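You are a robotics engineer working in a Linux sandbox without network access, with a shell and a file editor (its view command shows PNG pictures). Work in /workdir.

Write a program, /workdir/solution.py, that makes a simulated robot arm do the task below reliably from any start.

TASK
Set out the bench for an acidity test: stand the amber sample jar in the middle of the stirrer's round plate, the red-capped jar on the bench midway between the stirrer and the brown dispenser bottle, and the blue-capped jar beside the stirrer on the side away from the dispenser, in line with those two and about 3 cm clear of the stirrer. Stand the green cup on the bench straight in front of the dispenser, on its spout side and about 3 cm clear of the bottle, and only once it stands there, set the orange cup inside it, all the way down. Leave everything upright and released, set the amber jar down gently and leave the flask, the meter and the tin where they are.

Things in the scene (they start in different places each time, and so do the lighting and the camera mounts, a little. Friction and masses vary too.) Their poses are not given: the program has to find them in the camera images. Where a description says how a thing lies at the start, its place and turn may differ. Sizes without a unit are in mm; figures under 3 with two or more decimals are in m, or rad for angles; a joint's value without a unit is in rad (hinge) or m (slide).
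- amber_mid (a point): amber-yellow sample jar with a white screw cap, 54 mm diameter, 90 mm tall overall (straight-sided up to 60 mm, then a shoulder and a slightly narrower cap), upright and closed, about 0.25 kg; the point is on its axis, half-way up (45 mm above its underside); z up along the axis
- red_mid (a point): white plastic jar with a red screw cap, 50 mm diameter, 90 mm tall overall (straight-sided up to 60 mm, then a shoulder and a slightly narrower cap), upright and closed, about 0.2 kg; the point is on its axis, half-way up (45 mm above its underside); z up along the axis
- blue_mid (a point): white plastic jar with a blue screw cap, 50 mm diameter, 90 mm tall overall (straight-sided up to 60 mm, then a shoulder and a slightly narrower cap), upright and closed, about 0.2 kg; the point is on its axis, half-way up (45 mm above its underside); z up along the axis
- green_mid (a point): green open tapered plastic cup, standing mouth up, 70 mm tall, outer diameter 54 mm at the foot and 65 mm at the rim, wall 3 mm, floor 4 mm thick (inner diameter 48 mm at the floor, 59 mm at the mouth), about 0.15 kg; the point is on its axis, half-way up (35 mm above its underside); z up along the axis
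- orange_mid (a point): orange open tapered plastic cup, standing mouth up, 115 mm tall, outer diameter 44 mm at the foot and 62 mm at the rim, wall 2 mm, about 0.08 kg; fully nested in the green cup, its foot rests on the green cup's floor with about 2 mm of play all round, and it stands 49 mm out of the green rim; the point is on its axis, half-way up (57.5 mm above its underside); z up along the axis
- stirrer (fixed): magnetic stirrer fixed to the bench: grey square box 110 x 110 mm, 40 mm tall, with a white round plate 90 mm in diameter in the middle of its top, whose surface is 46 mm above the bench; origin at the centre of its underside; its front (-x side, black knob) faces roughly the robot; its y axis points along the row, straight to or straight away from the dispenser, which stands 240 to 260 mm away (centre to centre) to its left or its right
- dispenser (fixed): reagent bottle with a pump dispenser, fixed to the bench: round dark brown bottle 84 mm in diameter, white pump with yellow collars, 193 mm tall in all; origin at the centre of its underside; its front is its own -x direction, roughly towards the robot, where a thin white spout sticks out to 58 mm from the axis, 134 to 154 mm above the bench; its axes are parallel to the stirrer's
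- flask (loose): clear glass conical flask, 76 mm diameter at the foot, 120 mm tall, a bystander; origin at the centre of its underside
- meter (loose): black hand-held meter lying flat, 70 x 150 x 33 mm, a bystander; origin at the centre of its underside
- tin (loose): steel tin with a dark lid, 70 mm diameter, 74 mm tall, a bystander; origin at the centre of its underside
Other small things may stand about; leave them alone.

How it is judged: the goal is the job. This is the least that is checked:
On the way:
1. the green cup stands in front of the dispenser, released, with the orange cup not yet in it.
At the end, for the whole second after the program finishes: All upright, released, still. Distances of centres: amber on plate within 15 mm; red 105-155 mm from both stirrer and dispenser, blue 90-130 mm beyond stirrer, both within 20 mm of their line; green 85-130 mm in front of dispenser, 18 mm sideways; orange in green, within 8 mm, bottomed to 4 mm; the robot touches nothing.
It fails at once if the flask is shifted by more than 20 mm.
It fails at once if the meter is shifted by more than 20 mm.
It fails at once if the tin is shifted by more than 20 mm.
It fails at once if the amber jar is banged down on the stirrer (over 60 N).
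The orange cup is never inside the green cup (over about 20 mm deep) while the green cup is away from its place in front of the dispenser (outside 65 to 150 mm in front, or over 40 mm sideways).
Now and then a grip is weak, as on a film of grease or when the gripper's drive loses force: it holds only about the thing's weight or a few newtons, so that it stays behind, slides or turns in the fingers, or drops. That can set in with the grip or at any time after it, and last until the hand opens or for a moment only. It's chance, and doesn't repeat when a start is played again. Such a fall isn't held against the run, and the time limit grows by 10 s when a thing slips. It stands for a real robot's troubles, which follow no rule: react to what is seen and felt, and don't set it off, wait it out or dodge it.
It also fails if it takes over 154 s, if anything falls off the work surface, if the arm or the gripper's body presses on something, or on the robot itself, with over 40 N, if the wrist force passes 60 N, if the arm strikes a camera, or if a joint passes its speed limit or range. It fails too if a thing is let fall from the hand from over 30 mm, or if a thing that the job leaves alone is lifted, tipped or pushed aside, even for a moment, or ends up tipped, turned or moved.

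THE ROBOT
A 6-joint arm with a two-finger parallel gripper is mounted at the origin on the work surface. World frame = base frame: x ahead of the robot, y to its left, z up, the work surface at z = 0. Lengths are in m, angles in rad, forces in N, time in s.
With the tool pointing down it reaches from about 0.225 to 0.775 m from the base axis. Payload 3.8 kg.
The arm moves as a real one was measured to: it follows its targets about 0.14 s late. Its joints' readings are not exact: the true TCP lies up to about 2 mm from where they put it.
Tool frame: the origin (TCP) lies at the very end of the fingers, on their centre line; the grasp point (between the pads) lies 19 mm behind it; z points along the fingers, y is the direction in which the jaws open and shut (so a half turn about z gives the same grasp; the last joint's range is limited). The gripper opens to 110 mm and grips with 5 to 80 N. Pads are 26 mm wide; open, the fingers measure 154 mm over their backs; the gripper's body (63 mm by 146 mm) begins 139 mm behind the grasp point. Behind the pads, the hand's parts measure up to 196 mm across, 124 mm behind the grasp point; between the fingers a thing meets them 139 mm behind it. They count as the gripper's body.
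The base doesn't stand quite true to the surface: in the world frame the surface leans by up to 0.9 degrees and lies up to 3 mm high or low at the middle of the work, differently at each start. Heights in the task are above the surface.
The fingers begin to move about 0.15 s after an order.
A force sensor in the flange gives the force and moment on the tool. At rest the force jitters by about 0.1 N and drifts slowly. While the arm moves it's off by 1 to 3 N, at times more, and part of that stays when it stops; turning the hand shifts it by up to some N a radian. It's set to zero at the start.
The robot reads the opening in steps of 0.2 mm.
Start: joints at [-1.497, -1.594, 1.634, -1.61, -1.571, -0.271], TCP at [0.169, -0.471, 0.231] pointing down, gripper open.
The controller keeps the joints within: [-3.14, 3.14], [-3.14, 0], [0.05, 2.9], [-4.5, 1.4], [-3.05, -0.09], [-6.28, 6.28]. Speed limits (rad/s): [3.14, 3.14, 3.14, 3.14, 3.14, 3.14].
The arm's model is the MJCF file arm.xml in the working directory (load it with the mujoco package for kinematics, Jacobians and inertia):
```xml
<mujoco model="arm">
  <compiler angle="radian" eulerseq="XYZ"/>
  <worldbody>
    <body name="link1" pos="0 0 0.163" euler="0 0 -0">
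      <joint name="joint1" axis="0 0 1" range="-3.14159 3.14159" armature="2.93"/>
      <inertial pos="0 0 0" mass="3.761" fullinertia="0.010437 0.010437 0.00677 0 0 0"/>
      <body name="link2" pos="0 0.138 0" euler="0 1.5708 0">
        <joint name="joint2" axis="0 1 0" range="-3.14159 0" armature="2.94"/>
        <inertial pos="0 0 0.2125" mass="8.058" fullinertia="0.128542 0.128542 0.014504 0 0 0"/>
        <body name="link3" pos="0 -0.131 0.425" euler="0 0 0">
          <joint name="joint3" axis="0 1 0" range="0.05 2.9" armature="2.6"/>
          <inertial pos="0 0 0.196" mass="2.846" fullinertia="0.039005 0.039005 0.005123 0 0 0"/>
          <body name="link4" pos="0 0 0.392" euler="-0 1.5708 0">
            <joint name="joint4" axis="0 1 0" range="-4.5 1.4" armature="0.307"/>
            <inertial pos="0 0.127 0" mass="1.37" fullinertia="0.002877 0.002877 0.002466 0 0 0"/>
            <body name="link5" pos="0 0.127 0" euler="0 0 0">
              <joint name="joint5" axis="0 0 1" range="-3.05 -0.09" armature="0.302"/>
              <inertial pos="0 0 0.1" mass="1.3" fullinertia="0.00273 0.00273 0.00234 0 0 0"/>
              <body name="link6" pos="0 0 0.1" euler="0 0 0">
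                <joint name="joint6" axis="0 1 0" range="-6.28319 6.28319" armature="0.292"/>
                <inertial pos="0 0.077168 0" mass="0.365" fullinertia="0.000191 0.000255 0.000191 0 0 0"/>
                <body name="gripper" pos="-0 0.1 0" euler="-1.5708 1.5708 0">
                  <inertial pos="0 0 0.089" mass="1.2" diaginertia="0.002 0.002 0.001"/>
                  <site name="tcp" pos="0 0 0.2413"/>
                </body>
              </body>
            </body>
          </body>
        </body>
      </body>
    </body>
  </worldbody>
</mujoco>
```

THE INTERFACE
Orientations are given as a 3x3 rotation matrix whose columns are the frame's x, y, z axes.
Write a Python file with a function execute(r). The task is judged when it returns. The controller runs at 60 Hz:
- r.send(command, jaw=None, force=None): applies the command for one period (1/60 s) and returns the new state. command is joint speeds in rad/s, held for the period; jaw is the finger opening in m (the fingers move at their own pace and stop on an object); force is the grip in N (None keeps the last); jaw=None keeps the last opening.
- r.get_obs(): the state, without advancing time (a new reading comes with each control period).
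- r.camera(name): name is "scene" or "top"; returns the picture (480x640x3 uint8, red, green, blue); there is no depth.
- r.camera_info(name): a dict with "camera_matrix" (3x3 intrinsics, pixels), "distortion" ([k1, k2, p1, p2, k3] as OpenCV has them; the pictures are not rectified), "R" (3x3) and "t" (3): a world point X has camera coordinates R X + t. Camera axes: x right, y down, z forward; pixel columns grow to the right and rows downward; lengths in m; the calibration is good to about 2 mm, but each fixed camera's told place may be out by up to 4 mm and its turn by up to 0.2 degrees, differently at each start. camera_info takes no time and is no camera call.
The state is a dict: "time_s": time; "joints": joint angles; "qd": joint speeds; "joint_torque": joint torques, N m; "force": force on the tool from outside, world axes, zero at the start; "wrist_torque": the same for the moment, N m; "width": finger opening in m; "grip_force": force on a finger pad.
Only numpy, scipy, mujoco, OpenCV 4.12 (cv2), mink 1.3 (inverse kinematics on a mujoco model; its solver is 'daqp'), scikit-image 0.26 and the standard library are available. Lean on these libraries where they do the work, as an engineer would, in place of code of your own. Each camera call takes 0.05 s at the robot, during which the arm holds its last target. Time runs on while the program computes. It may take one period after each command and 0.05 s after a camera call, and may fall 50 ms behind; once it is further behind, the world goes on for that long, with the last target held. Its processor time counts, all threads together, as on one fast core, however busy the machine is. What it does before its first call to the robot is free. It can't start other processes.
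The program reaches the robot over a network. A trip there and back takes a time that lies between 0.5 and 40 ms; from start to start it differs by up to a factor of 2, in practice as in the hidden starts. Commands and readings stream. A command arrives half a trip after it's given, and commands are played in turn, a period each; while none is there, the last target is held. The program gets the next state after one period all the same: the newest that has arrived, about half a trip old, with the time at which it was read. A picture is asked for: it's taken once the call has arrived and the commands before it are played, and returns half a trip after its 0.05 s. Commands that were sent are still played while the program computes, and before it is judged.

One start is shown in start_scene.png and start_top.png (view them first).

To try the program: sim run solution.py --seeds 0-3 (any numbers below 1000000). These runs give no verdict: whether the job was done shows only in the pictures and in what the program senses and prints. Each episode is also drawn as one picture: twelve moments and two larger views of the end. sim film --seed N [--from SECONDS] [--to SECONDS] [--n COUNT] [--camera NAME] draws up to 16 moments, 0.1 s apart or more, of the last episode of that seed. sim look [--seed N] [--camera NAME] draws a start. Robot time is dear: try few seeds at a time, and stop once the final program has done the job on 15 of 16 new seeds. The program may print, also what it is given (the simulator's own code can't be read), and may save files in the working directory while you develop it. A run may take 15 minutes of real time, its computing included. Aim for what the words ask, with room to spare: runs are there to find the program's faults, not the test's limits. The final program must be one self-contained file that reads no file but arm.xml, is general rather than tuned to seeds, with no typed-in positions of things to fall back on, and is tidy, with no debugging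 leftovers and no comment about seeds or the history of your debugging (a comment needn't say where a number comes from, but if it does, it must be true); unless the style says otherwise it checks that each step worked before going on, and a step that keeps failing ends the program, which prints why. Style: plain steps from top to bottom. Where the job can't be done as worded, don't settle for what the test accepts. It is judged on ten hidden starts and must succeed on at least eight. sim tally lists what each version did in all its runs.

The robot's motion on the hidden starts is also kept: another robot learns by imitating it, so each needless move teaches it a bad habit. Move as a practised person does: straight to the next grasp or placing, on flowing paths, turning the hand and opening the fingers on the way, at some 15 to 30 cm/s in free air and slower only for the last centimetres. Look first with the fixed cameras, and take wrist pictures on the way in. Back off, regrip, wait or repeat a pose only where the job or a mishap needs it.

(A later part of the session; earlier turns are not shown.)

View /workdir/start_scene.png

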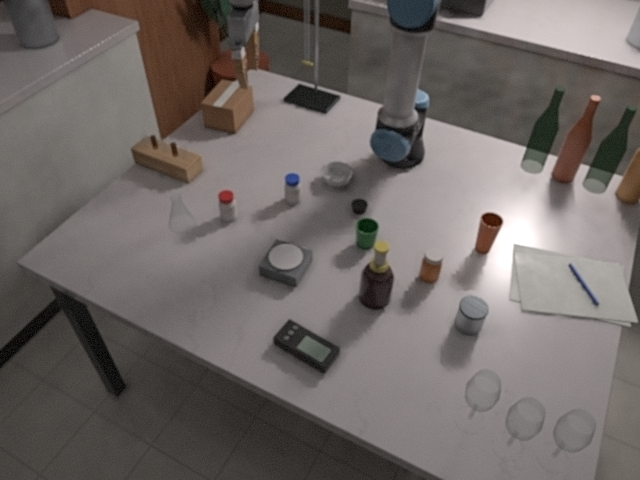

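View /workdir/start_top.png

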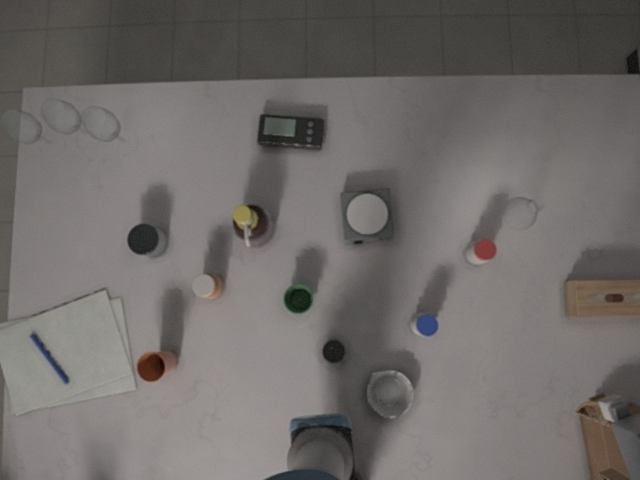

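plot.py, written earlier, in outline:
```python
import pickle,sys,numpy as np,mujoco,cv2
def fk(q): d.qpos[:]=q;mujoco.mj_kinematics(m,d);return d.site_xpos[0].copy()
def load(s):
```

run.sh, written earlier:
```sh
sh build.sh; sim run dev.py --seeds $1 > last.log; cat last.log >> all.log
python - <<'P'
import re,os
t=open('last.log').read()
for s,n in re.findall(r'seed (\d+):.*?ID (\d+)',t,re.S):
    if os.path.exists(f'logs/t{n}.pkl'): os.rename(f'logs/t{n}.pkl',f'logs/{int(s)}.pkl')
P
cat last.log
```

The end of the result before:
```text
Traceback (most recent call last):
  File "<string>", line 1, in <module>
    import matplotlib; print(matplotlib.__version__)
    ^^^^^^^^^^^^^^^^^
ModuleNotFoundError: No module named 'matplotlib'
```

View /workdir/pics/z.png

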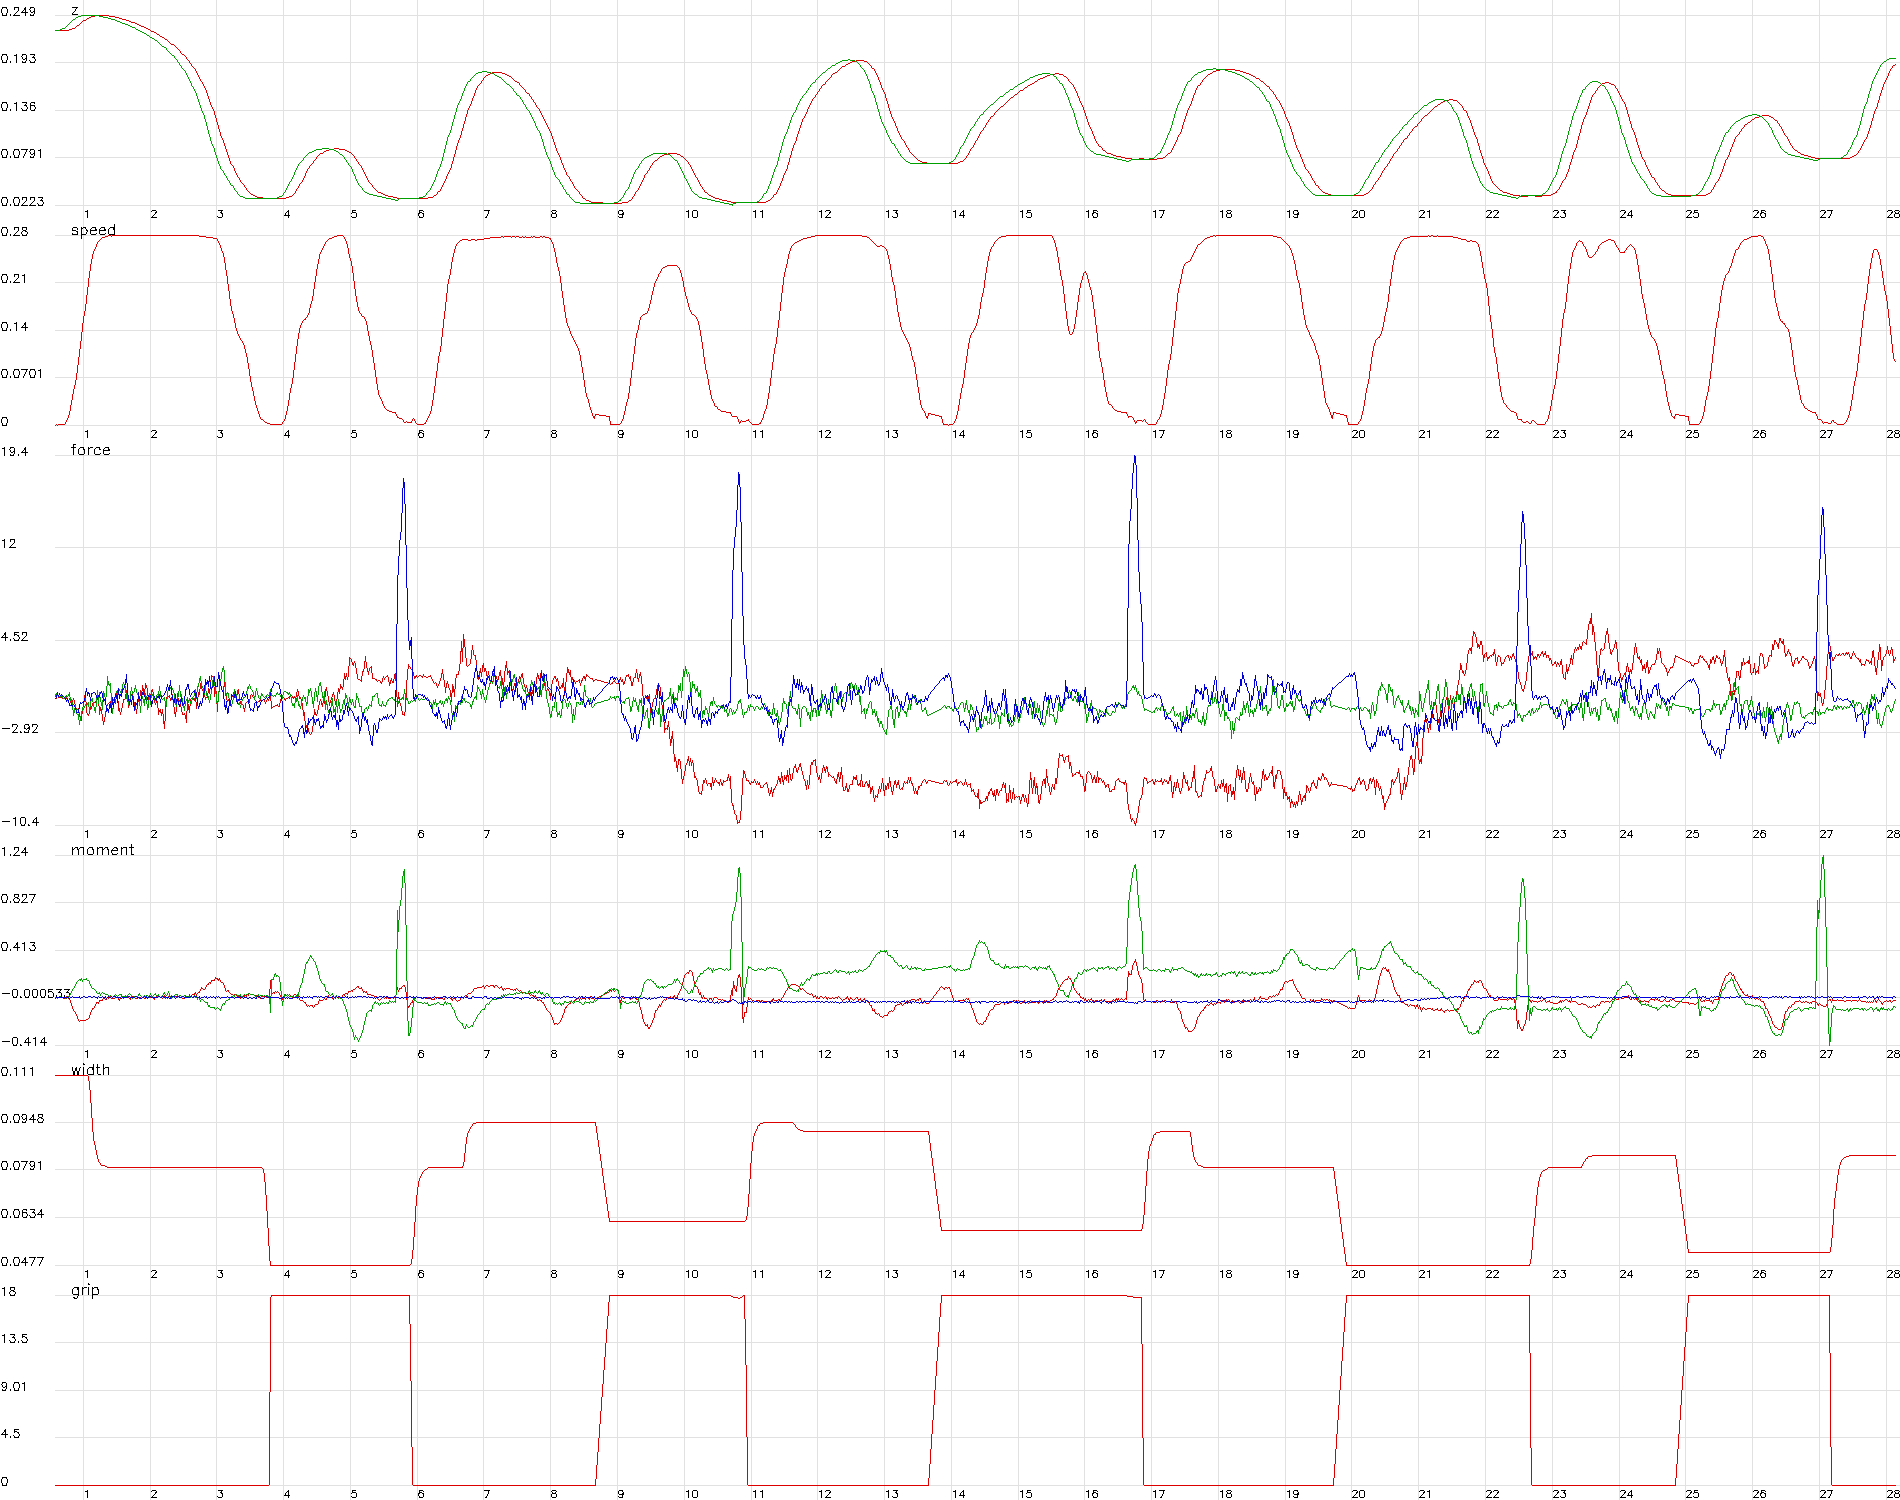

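```bash
cd /workdir; sh run.sh 2-9 | grep -v -e yaw -e '^ *\[' -e printed
```

```text
seed 2: ran (31.89 s, 1.42 s of it while the program computed)
  peaks (forces smoothed over 0.04 s; joint_speed as a share of its limit): {'wrist_N': 17.63, 'joint_speed': 0.61}
    amber t 4.1917 width 0.051333
       touch t 7.4083 dz -0.8 [-2.9 -0.2  8.1]
      look amber top [ 4.4 -2.   0. ] 0.76 0.48
      look amber scene [ 4.  -2.4  0. ] 0.63 0.81
    green t 9.9583 width 0.060492
       touch t 12.6083 dz 0.4 [-1.5  2.2  3.9]
      look green top [0.8 0.4 0. ] 0.9 0.99
      look green scene [-1.2 -0.4  0. ] 0.61 0.76
    blue t 15.2583 width 0.047499
       touch t 17.625 dz 0.2 [-0.6 -2.1  7.1]
      look blue top [ 2.  -1.2  0. ] 0.84 0.99
      look blue scene [ 1.6 -1.2  0. ] 0.84 0.91
    orange t 20.3417 width 0.058149
       touch t 23.3083 dz 0.9 [-1.6  1.   7.9]
      look orange top [ 0.4 -2.   0. ] 0.91 0.95
      look orange scene [1.6 1.6 0. ] 0.63 0.57
    red t 26.1667 width 0.047499
       touch t 29.2833 dz 0.6 [-0.9 -1.5  2.8]
      look red top [-8.  -6.8  0. ] 0.24 0.0
      look red scene [ 1.2 -2.   0. ] 0.7 0.89
     -0.0015  0.0024 -0.0005 -0.0015 -0.0008  0.0113]
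    ID 58603757
seed 3: ran (32.09 s, 1.28 s of it while the program computed)
  peaks (forces smoothed over 0.04 s; joint_speed as a share of its limit): {'wrist_N': 19.47, 'joint_speed': 0.43}
    red t 4.1083 width 0.047712
       touch t 6.5917 dz 2.5 [-1.2 -0.9  7.1]
      look red top [ 0.4 -1.2  0. ] 0.85 0.87
      look red scene [-0.4 -2.4  0. ] 0.79 0.89
    green t 10.4083 width 0.060705
       touch t 12.9583 dz 0.9 [-3.4  0.4  7.4]
      look green top [ 0.  -1.2  0. ] 0.86 0.82
      look green scene [-0.4 -2.4  0. ] 0.57 0.71
    blue t 15.5083 width 0.047499
       touch t 18.875 dz 0.9 [-1.9 -0.9  5.4]
      look blue top [-0.4  1.2  0. ] 0.85 0.93
      look blue scene [-0.8  0.4  0. ] 0.72 0.94
    orange t 21.7417 width 0.059214
       touch t 24.875 dz 1.3 [-3.3  0.8  8.5]
      look orange top [-8.8 -2.4  0. ] 0.87 0.64
      look orange scene [-2.4  0.8  0. ] 0.72 0.62
    amber t 27.325 width 0.051546
       touch t 29.3417 dz 1.0 [-5.   1.1  9.1]
      look amber top [7.2 5.2 0. ] 0.19 0.0
      look amber scene [-0.4 -0.4  0. ] 0.57 0.91
     -0.0008 -0.     -0.0003 -0.001   0.0104  0.0036]
    ID 56476808
seed 4: ran (29.35 s, 0.64 s of it while the program computed)
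  peaks (forces smoothed over 0.04 s; joint_speed as a share of its limit): {'wrist_N': 14.2, 'joint_speed': 0.4}
    green t 2.9917 width 0.060279
       touch t 5.425 dz -0.4 [ 3.  -0.2  4. ]
      look green top [-0.8 -0.4  0. ] 0.86 0.68
      look green scene [-2.8 -2.   0. ] 0.89 0.7
    red t 7.825 width 0.047925
       touch t 10.3917 dz -0.9 [-1.   2.7  6.5]
      look red top [ 1.2 -3.6  0. ] 0.83 0.99
      look red scene [ 0.  -2.4  0. ] 0.75 0.87
    amber t 12.8583 width 0.051333
       touch t 14.6417 dz 0.1 [ 0.7 -0.7  5.5]
      look amber top [ 0.8 -2.   0. ] 0.89 0.57
      look amber scene [ 2.4 -2.   0. ] 0.64 0.62
    blue t 17.8583 width 0.047499
       touch t 20.1583 dz 2.0 [-0.5  4.1  5.9]
      look blue top [2.  1.2 0. ] 0.88 0.98
      look blue scene [1.6 2.  0. ] 0.75 0.94
    orange t 23.325 width 0.058575
       touch t 26.675 dz 0.9 [2.  0.5 6. ]
      look orange top [-1.6  8.   0. ] 0.34 0.22
      look orange scene [1.6 0.8 0. ] 0.86 0.58
      0.0023  0.0002 -0.0023 -0.0007 -0.0096  0.0013]
    ID 58757235
seed 5: ran (31.29 s, 1.27 s of it while the program computed)
  peaks (forces smoothed over 0.04 s; joint_speed as a share of its limit): {'wrist_N': 16.78, 'joint_speed': 0.48}
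    green t 4.325 width 0.061983
       touch t 7.025 dz 0.9 [ 5.5 -2.8  3.6]
      look green top [ 2.4 -1.2  0. ] 0.83 0.76
      look green scene [3.2 0.4 0. ] 0.3 0.57
    red t 9.4333 width 0.047712
       touch t 11.8167 dz 1.0 [ 0.9 -1.2  2.8]
      look red top [ 0.4 -2.4  0. ] 0.84 0.96
      look red scene [ 1.2 -3.6  0. ] 0.68 0.95
    blue t 14.4 width 0.047499
       touch t 16.8833 dz 0.1 [0.1 0.5 8.8]
      look blue top [-0.8 -0.8  0. ] 0.9 1.0
      look blue scene [ 0.4 -0.8  0. ] 0.62 0.99
    orange t 19.625 width 0.058149
       touch t 22.8417 dz 1.0 [ 5.  -1.5  7.9]
      look orange top [ 0.8 -3.6  0. ] 0.72 0.54
      look orange scene [-0.4 -1.2  0. ] 0.51 0.6
    amber t 25.425 width 0.051333
       touch t 28.625 dz 0.5 [ 2.3 -2.1  5.6]
      look amber top [  4.4 -10.    0. ] 0.22 0.0
      look amber scene [-0.8 -0.4  0. ] 0.68 0.92
      0.0003 -0.0014 -0.0008 -0.0005 -0.003   0.0124]
    ID 57524705
seed 6: ran (28.56 s, 0.6 s of it while the program computed)
  peaks (forces smoothed over 0.04 s; joint_speed as a share of its limit): {'wrist_N': 17.11, 'joint_speed': 0.38}
    green t 3.1167 width 0.060705
       touch t 5.25 dz 0.4 [-3.   0.5  8.1]
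      look green top [-2.  -0.4  0. ] 0.9 0.8
      look green scene [-2.4 -1.6  0. ] 0.69 0.23
    amber t 7.5333 width 0.051546
       touch t 9.4 dz 0.5 [-3.3 -0.   5.9]
      look amber top [0.8 0.4 0. ] 0.87 0.82
      look amber scene [-0.4  0.4  0. ] 0.59 0.73
    blue t 12.0167 width 0.047712
       touch t 14.1167 dz 0.4 [ 0.7 -0.   6. ]
      look blue top [2.4 0.4 0. ] 0.86 0.96
      look blue scene [ 2.4 -0.4  0. ] 0.73 0.95
    orange t 16.7917 width 0.059001
       touch t 19.6083 dz 0.1 [-3.2 -1.6  9.5]
      look orange top [ 0.  -1.2  0. ] 0.81 0.88
      look orange scene [-0.4 -2.   0. ] 0.74 0.61
    red t 22.55 width 0.047712
       touch t 25.85 dz 0.1 [-0.7  1.3  6.6]
      look red top [-8.4  6.4  0. ] 0.04 0.0
      look red scene [10.4  4.8  0. ] 0.65 0.68
      0.0003 -0.001  -0.0004 -0.0005 -0.0124  0.0028]
    ID 59015696
seed 7: ran (32.13 s, 0.51 s of it while the program computed)
  peaks (forces smoothed over 0.04 s; joint_speed as a share of its limit): {'wrist_N': 17.7, 'joint_speed': 0.45}
    blue t 3.0917 width 0.047499
       touch t 5.225 dz 2.1 [-0.  -1.9  3.4]
      look blue top [-2.8 -4.8  0. ] 0.86 0.99
      look blue scene [-2.8 -6.4  0. ] 0.7 0.98
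    green t 8.025 width 0.061983
       touch t 10.0083 dz -0.0 [-4.   2.4  9.4]
      look green top [ 1.6 -1.2  0. ] 0.84 0.8
      look green scene [-0.4 -1.6  0. ] 0.79 0.71
    amber t 13.1917 width 0.051546
       touch t 16.6917 dz 0.4 [-4.1  1.9  4.8]
      look amber top [-1.2 -1.6  0. ] 0.9 0.78
      look amber scene [-1.6 -1.6  0. ] 0.62 0.9
    orange t 20.025 width 0.059427
       touch t 23.125 dz 1.0 [-2.1  1.   7.6]
      look orange top [ 0.8 -2.   0. ] 0.86 0.63
      look orange scene [1.2 0.4 0. ] 0.72 0.64
    red t 26.2833 width 0.047499
       touch t 29.4667 dz 2.7 [-0.1 -2.8  3.8]
      look red top [4.4 8.4 0. ] 0.06 0.0
      look red scene [ 0.4 -1.6  0. ] 0.77 0.93
      0.0013  0.0021  0.001  -0.0006  0.006   0.0102]
    ID 57933830
seed 8: ran (29.37 s, 0.43 s of it while the program computed)
  peaks (forces smoothed over 0.04 s; joint_speed as a share of its limit): {'wrist_N': 15.65, 'joint_speed': 0.48}
    blue t 3.4 width 0.047712
       touch t 6.8667 dz 0.4 [-1.9  0.6  3. ]
      look blue top [ 4.  -0.8  0. ] 0.86 0.98
      look blue scene [ 3.6 -0.4  0. ] 0.83 0.91
    amber t 9.4667 width 0.051333
       touch t 11.65 dz 0.8 [-3.5  0.5  7.4]
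      look amber top [ 0.8 -0.4  0. ] 0.76 0.64
      look amber scene [0.8 0.  0. ] 0.76 0.55
    green t 14.3417 width 0.060492
       touch t 16.7917 dz 0.6 [ 5.8 -1.4  5.2]
      look green top [-1.2 -2.4  0. ] 0.93 0.86
      look green scene [-2.4 -3.6  0. ] 0.59 0.69
    orange t 19.8083 width 0.05751
       touch t 22.5417 dz 0.1 [6.1 1.  7.2]
      look orange top [-4.   2.8  0. ] 0.91 0.71
      look orange scene [1.6 2.4 0. ] 0.62 0.65
    red t 24.9 width 0.047286
       touch t 26.7667 dz 0.7 [-1.   1.8  4.1]
      look red top [-7.6 -6.4  0. ] 0.12 0.0
      look red scene [ 1.2 -0.8  0. ] 0.71 0.82
     -0.0004 -0.0005 -0.0003 -0.0021 -0.0082 -0.0013]
    ID 58294397
seed 9: ran (29.65 s, 0.57 s of it while the program computed)
  peaks (forces smoothed over 0.04 s; joint_speed as a share of its limit): {'wrist_N': 18.0, 'joint_speed': 0.28}
    red t 3.0917 width 0.047712
       touch t 6.0417 dz -0.9 [-0.9  0.7  4.2]
      look red top [ 4.4 -1.2  0. ] 0.81 0.96
      look red scene [ 4.4 -1.6  0. ] 0.77 0.96
    blue t 8.5917 width 0.047499
       touch t 10.9417 dz 1.5 [-2.3 -0.   6.4]
      look blue top [1.2 0.4 0. ] 0.84 0.98
      look blue scene [ 0.8 -0.4  0. ] 0.7 0.98
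    green t 13.45 width 0.060492
       touch t 16.2333 dz -4.8 [-3.6  3.4  8.6]
      look green top [ 5.6 -0.4  0. ] 0.87 0.83
      look green scene [ 3.6 -6.4  0. ] 0.32 0.47
    orange t 18.925 width 0.05751
       touch t 21.325 dz 0.2 [-1.4  2.6  4.4]
      look orange top [-7.2 -4.8  0. ] 0.81 0.61
      look orange scene [-2.4  0.   0. ] 0.5 0.59
    amber t 23.9333 width 0.051333
       touch t 27.0333 dz 0.2 [-2.5  4.   5.7]
      look amber top [ 6.4 -1.6  0. ] 0.07 0.0
      look amber scene [ 0.8 -0.8  0. ] 0.54 0.87
     -0.0006  0.001  -0.0005 -0.0019 -0.0099 -0.0051]
    ID 59172304
seed 2 drawn, picture: /workdir/pics/film_52_2.png
seed 3 drawn, picture: /workdir/pics/film_52_3.png
seed 4 drawn, picture: /workdir/pics/film_52_4.png
seed 5 drawn, picture: /workdir/pics/film_52_5.png
seed 6 drawn, picture: /workdir/pics/film_52_6.png
seed 7 drawn, picture: /workdir/pics/film_52_7.png
seed 8 drawn, picture: /workdir/pics/film_52_8.png
seed 9 drawn, picture: /workdir/pics/film_52_9.png
8 run
```

```bash
cd /workdir; python plot.py 9 12.5 22; cp pics/z.png pics/z2.png; python - <<'E'
from plot import *
for s in range(10):
    L=load(s);g=L['g'];on=g>5;e=np.flatnonzero(np.diff(on.astype(int)))
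    print(s,[('%.1f'%g[a+4:b-3].min(),'%.1f'%(np.ptp(L['w'][a+4:b-3])*1e3)) for a,b in zip(e[::2],e[1::2])])
E
```

View /workdir/pics/z2.png

View /workdir/pics/film_52_6.png

```text
0 [('18.0', '0.0'), ('17.7', '0.0'), ('17.7', '0.0'), ('18.0', '0.0'), ('18.0', '0.0')]
1 [('12.2', '0.6'), ('18.0', '0.0'), ('18.0', '0.0'), ('17.4', '0.0'), ('6.5', '1.3')]
2 [('18.0', '0.0'), ('17.4', '0.2'), ('18.0', '0.0'), ('17.5', '0.0'), ('18.0', '0.2')]
3 [('18.0', '0.0'), ('17.3', '0.0'), ('18.0', '0.0'), ('17.6', '0.0'), ('18.0', '0.0')]
4 [('17.8', '0.0'), ('18.0', '0.0'), ('18.0', '0.0'), ('18.0', '0.0'), ('7.2', '1.7')]
5 [('17.6', '0.0'), ('18.0', '0.0'), ('18.0', '0.0'), ('17.5', '0.0'), ('18.0', '0.2')]
6 [('17.8', '0.0'), ('18.0', '0.0'), ('18.0', '0.0'), ('17.8', '0.0'), ('18.0', '0.0')]
7 [('18.0', '0.0'), ('17.7', '0.0'), ('18.0', '0.0'), ('17.6', '0.0'), ('17.1', '0.2')]
8 [('18.0', '0.4'), ('18.0', '0.0'), ('17.4', '0.0'), ('17.3', '0.0'), ('18.0', '0.0')]
9 [('18.0', '0.0'), ('18.0', '0.0'), ('17.7', '1.3'), ('17.4', '0.0'), ('18.0', '0.0')]
```

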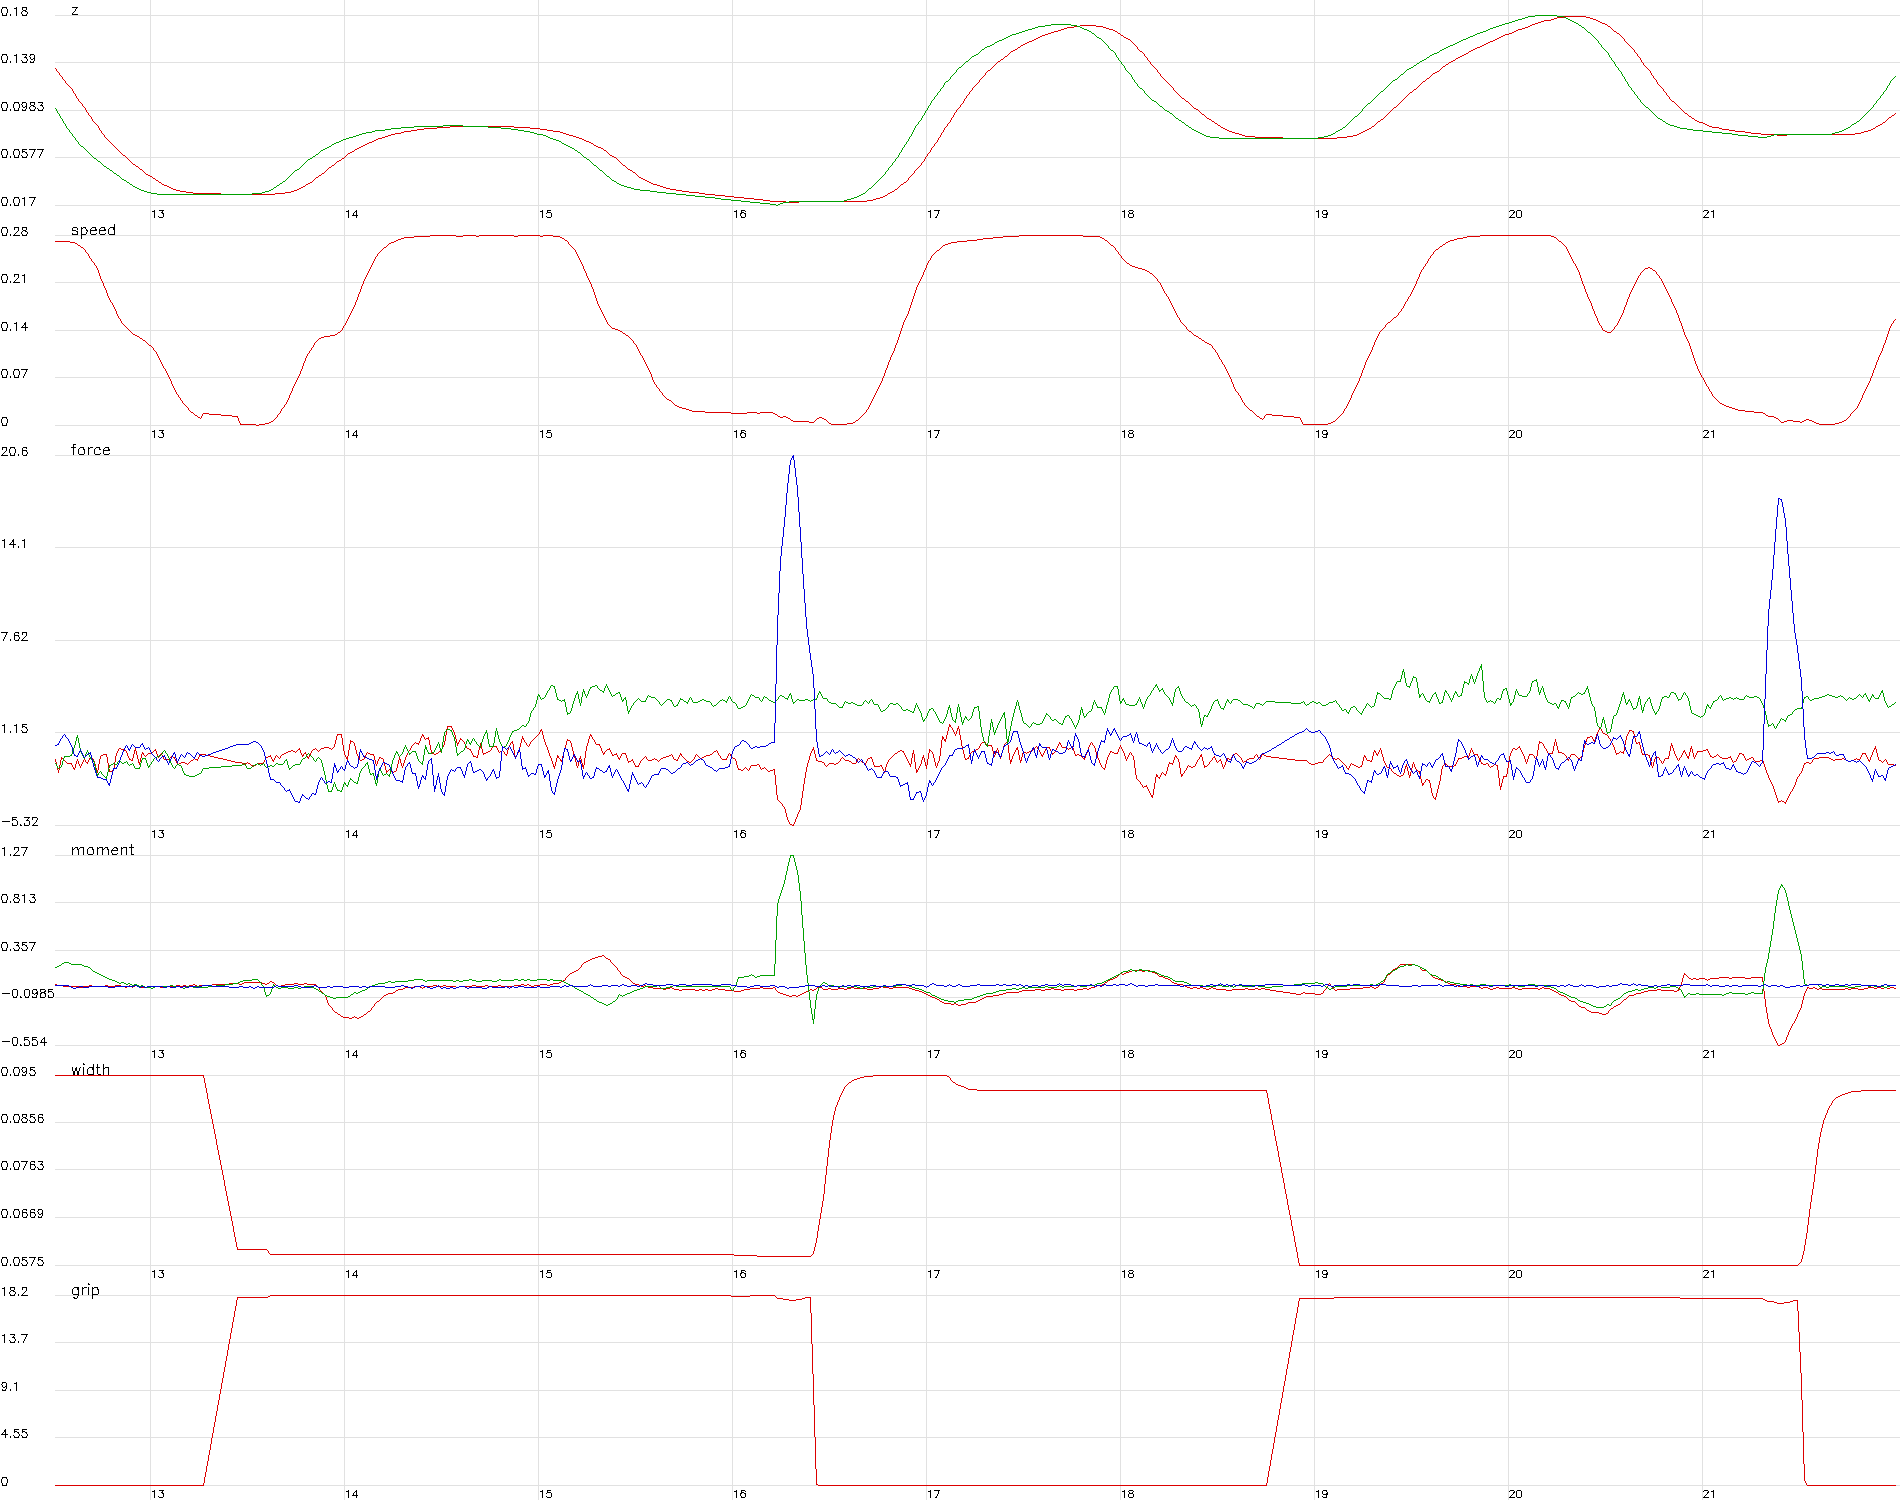

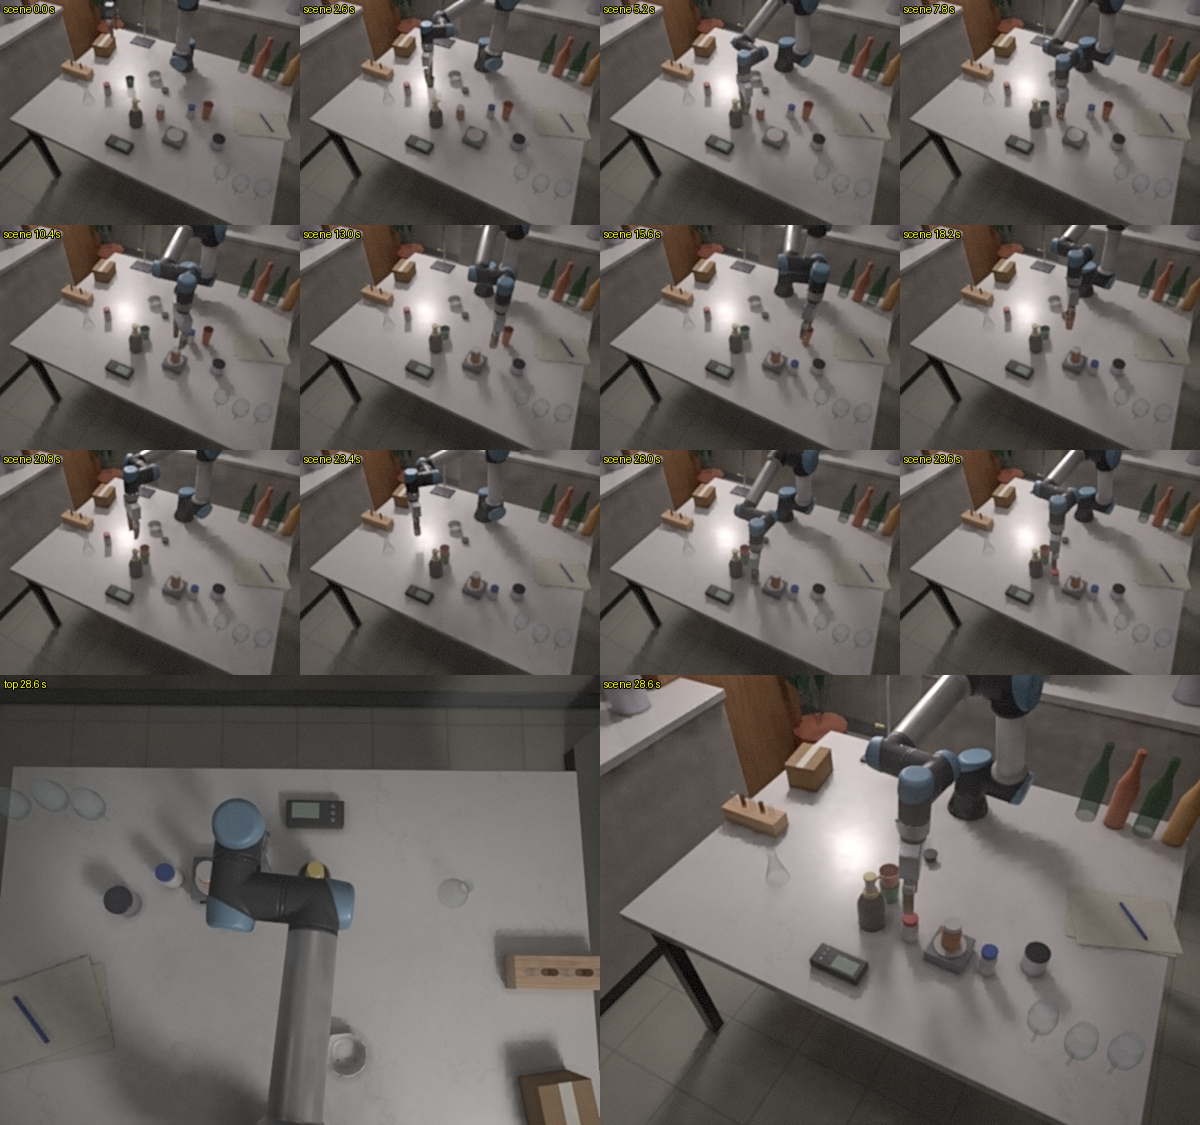

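```bash
cd /workdir; python plot.py 1 22.5 27; cp pics/z.png pics/z2.png;python plot.py 4 22.5 28; python -c "
import cv2,numpy as np
a,b=[cv2.resize(cv2.imread(f'pics/{n}.png'),(1000,1300),interpolation=cv2.INTER_AREA) for n in ('z2','z')];cv2.imwrite('pics/z.png',np.hstack([a,b]))"; sim film --seed 9 --from 13 --to 16.6 --n 8
```

View /workdir/pics/z.png

```text
picture: /workdir/pics/part_0_9.png
```

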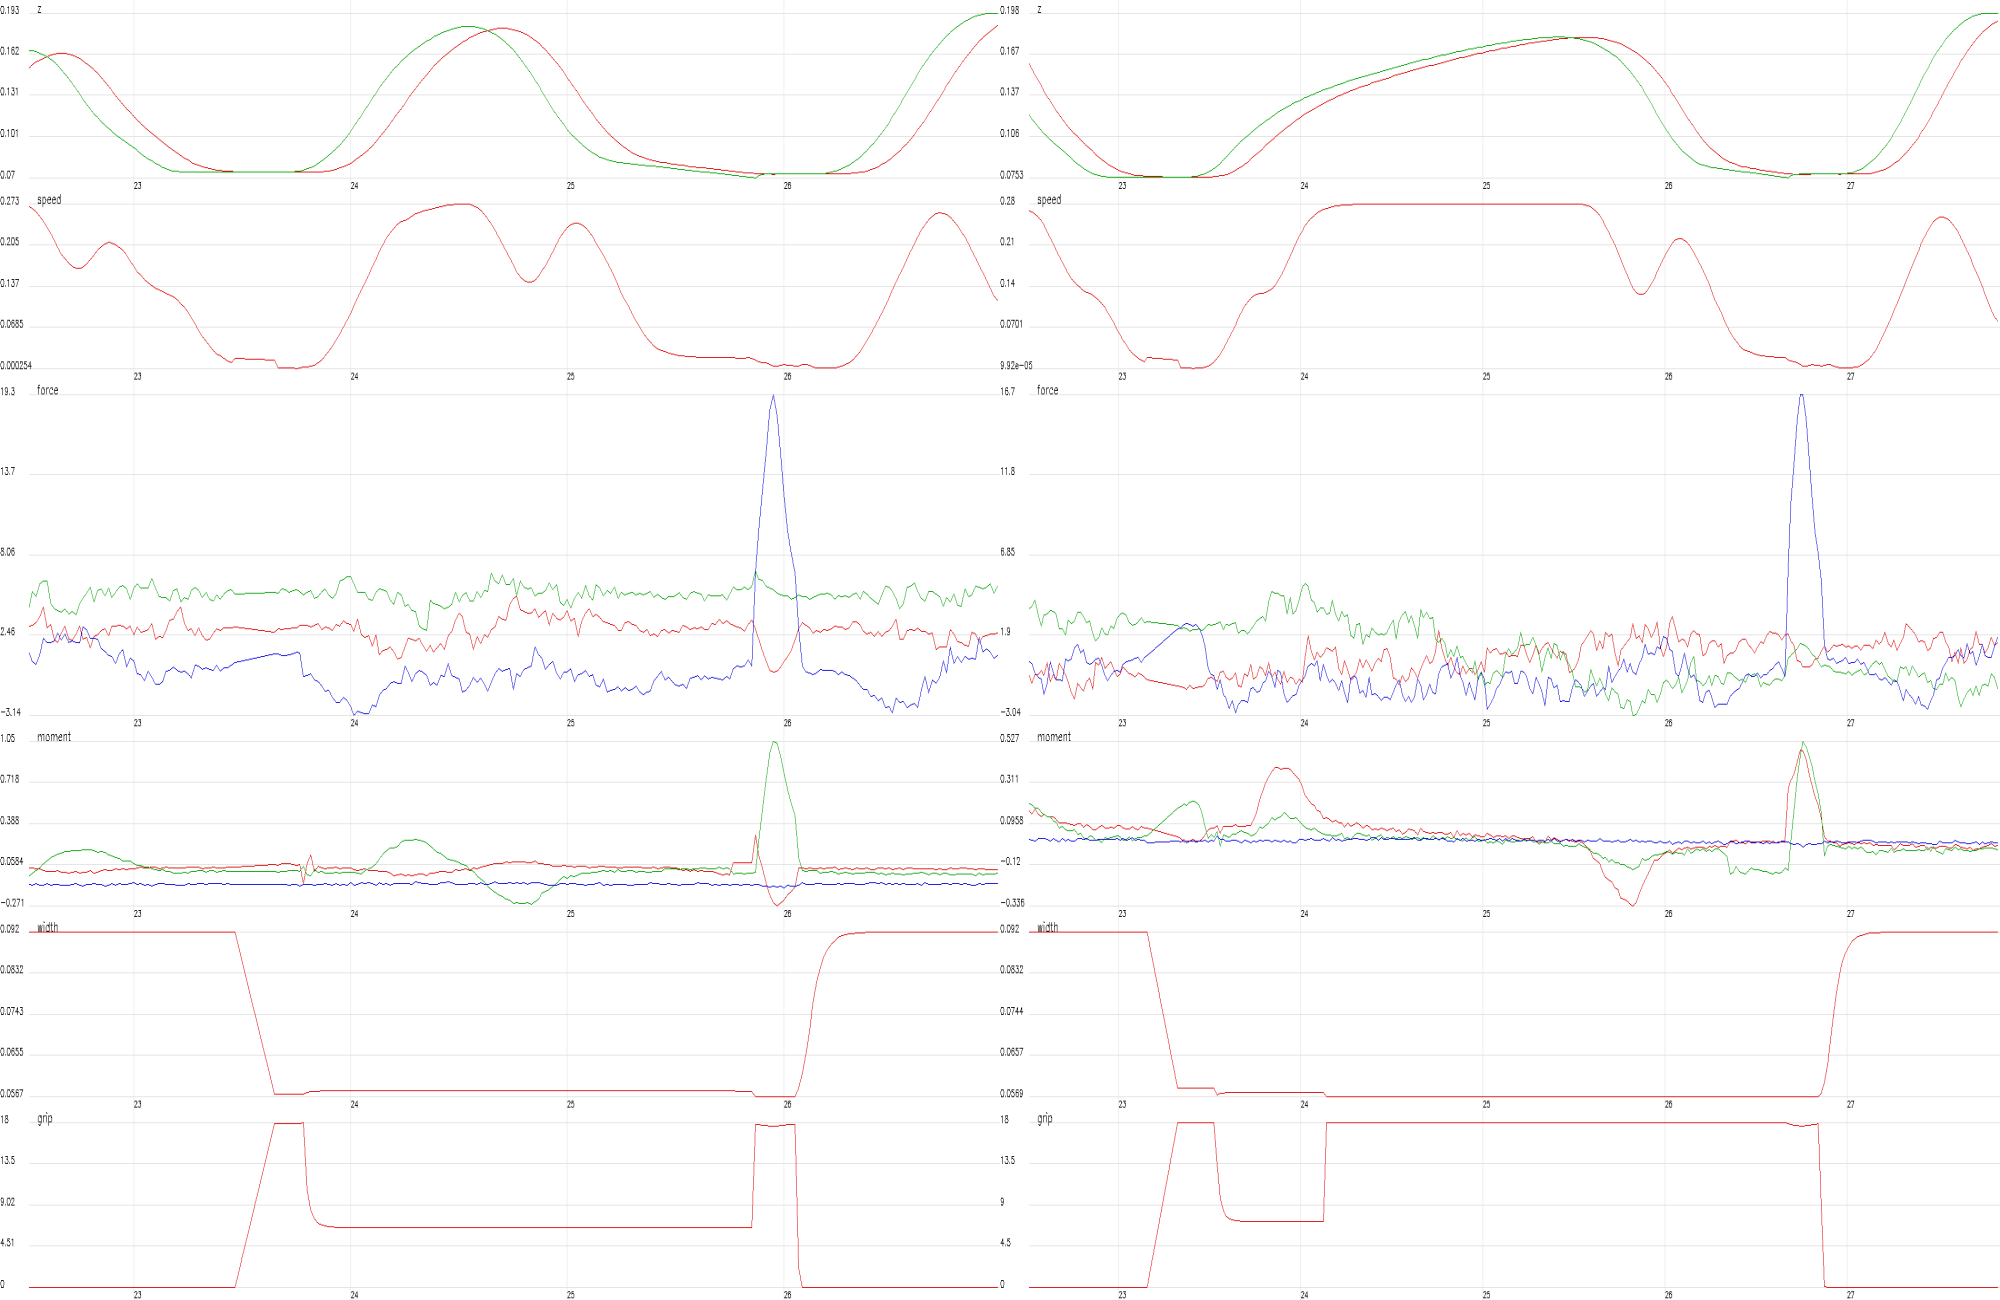

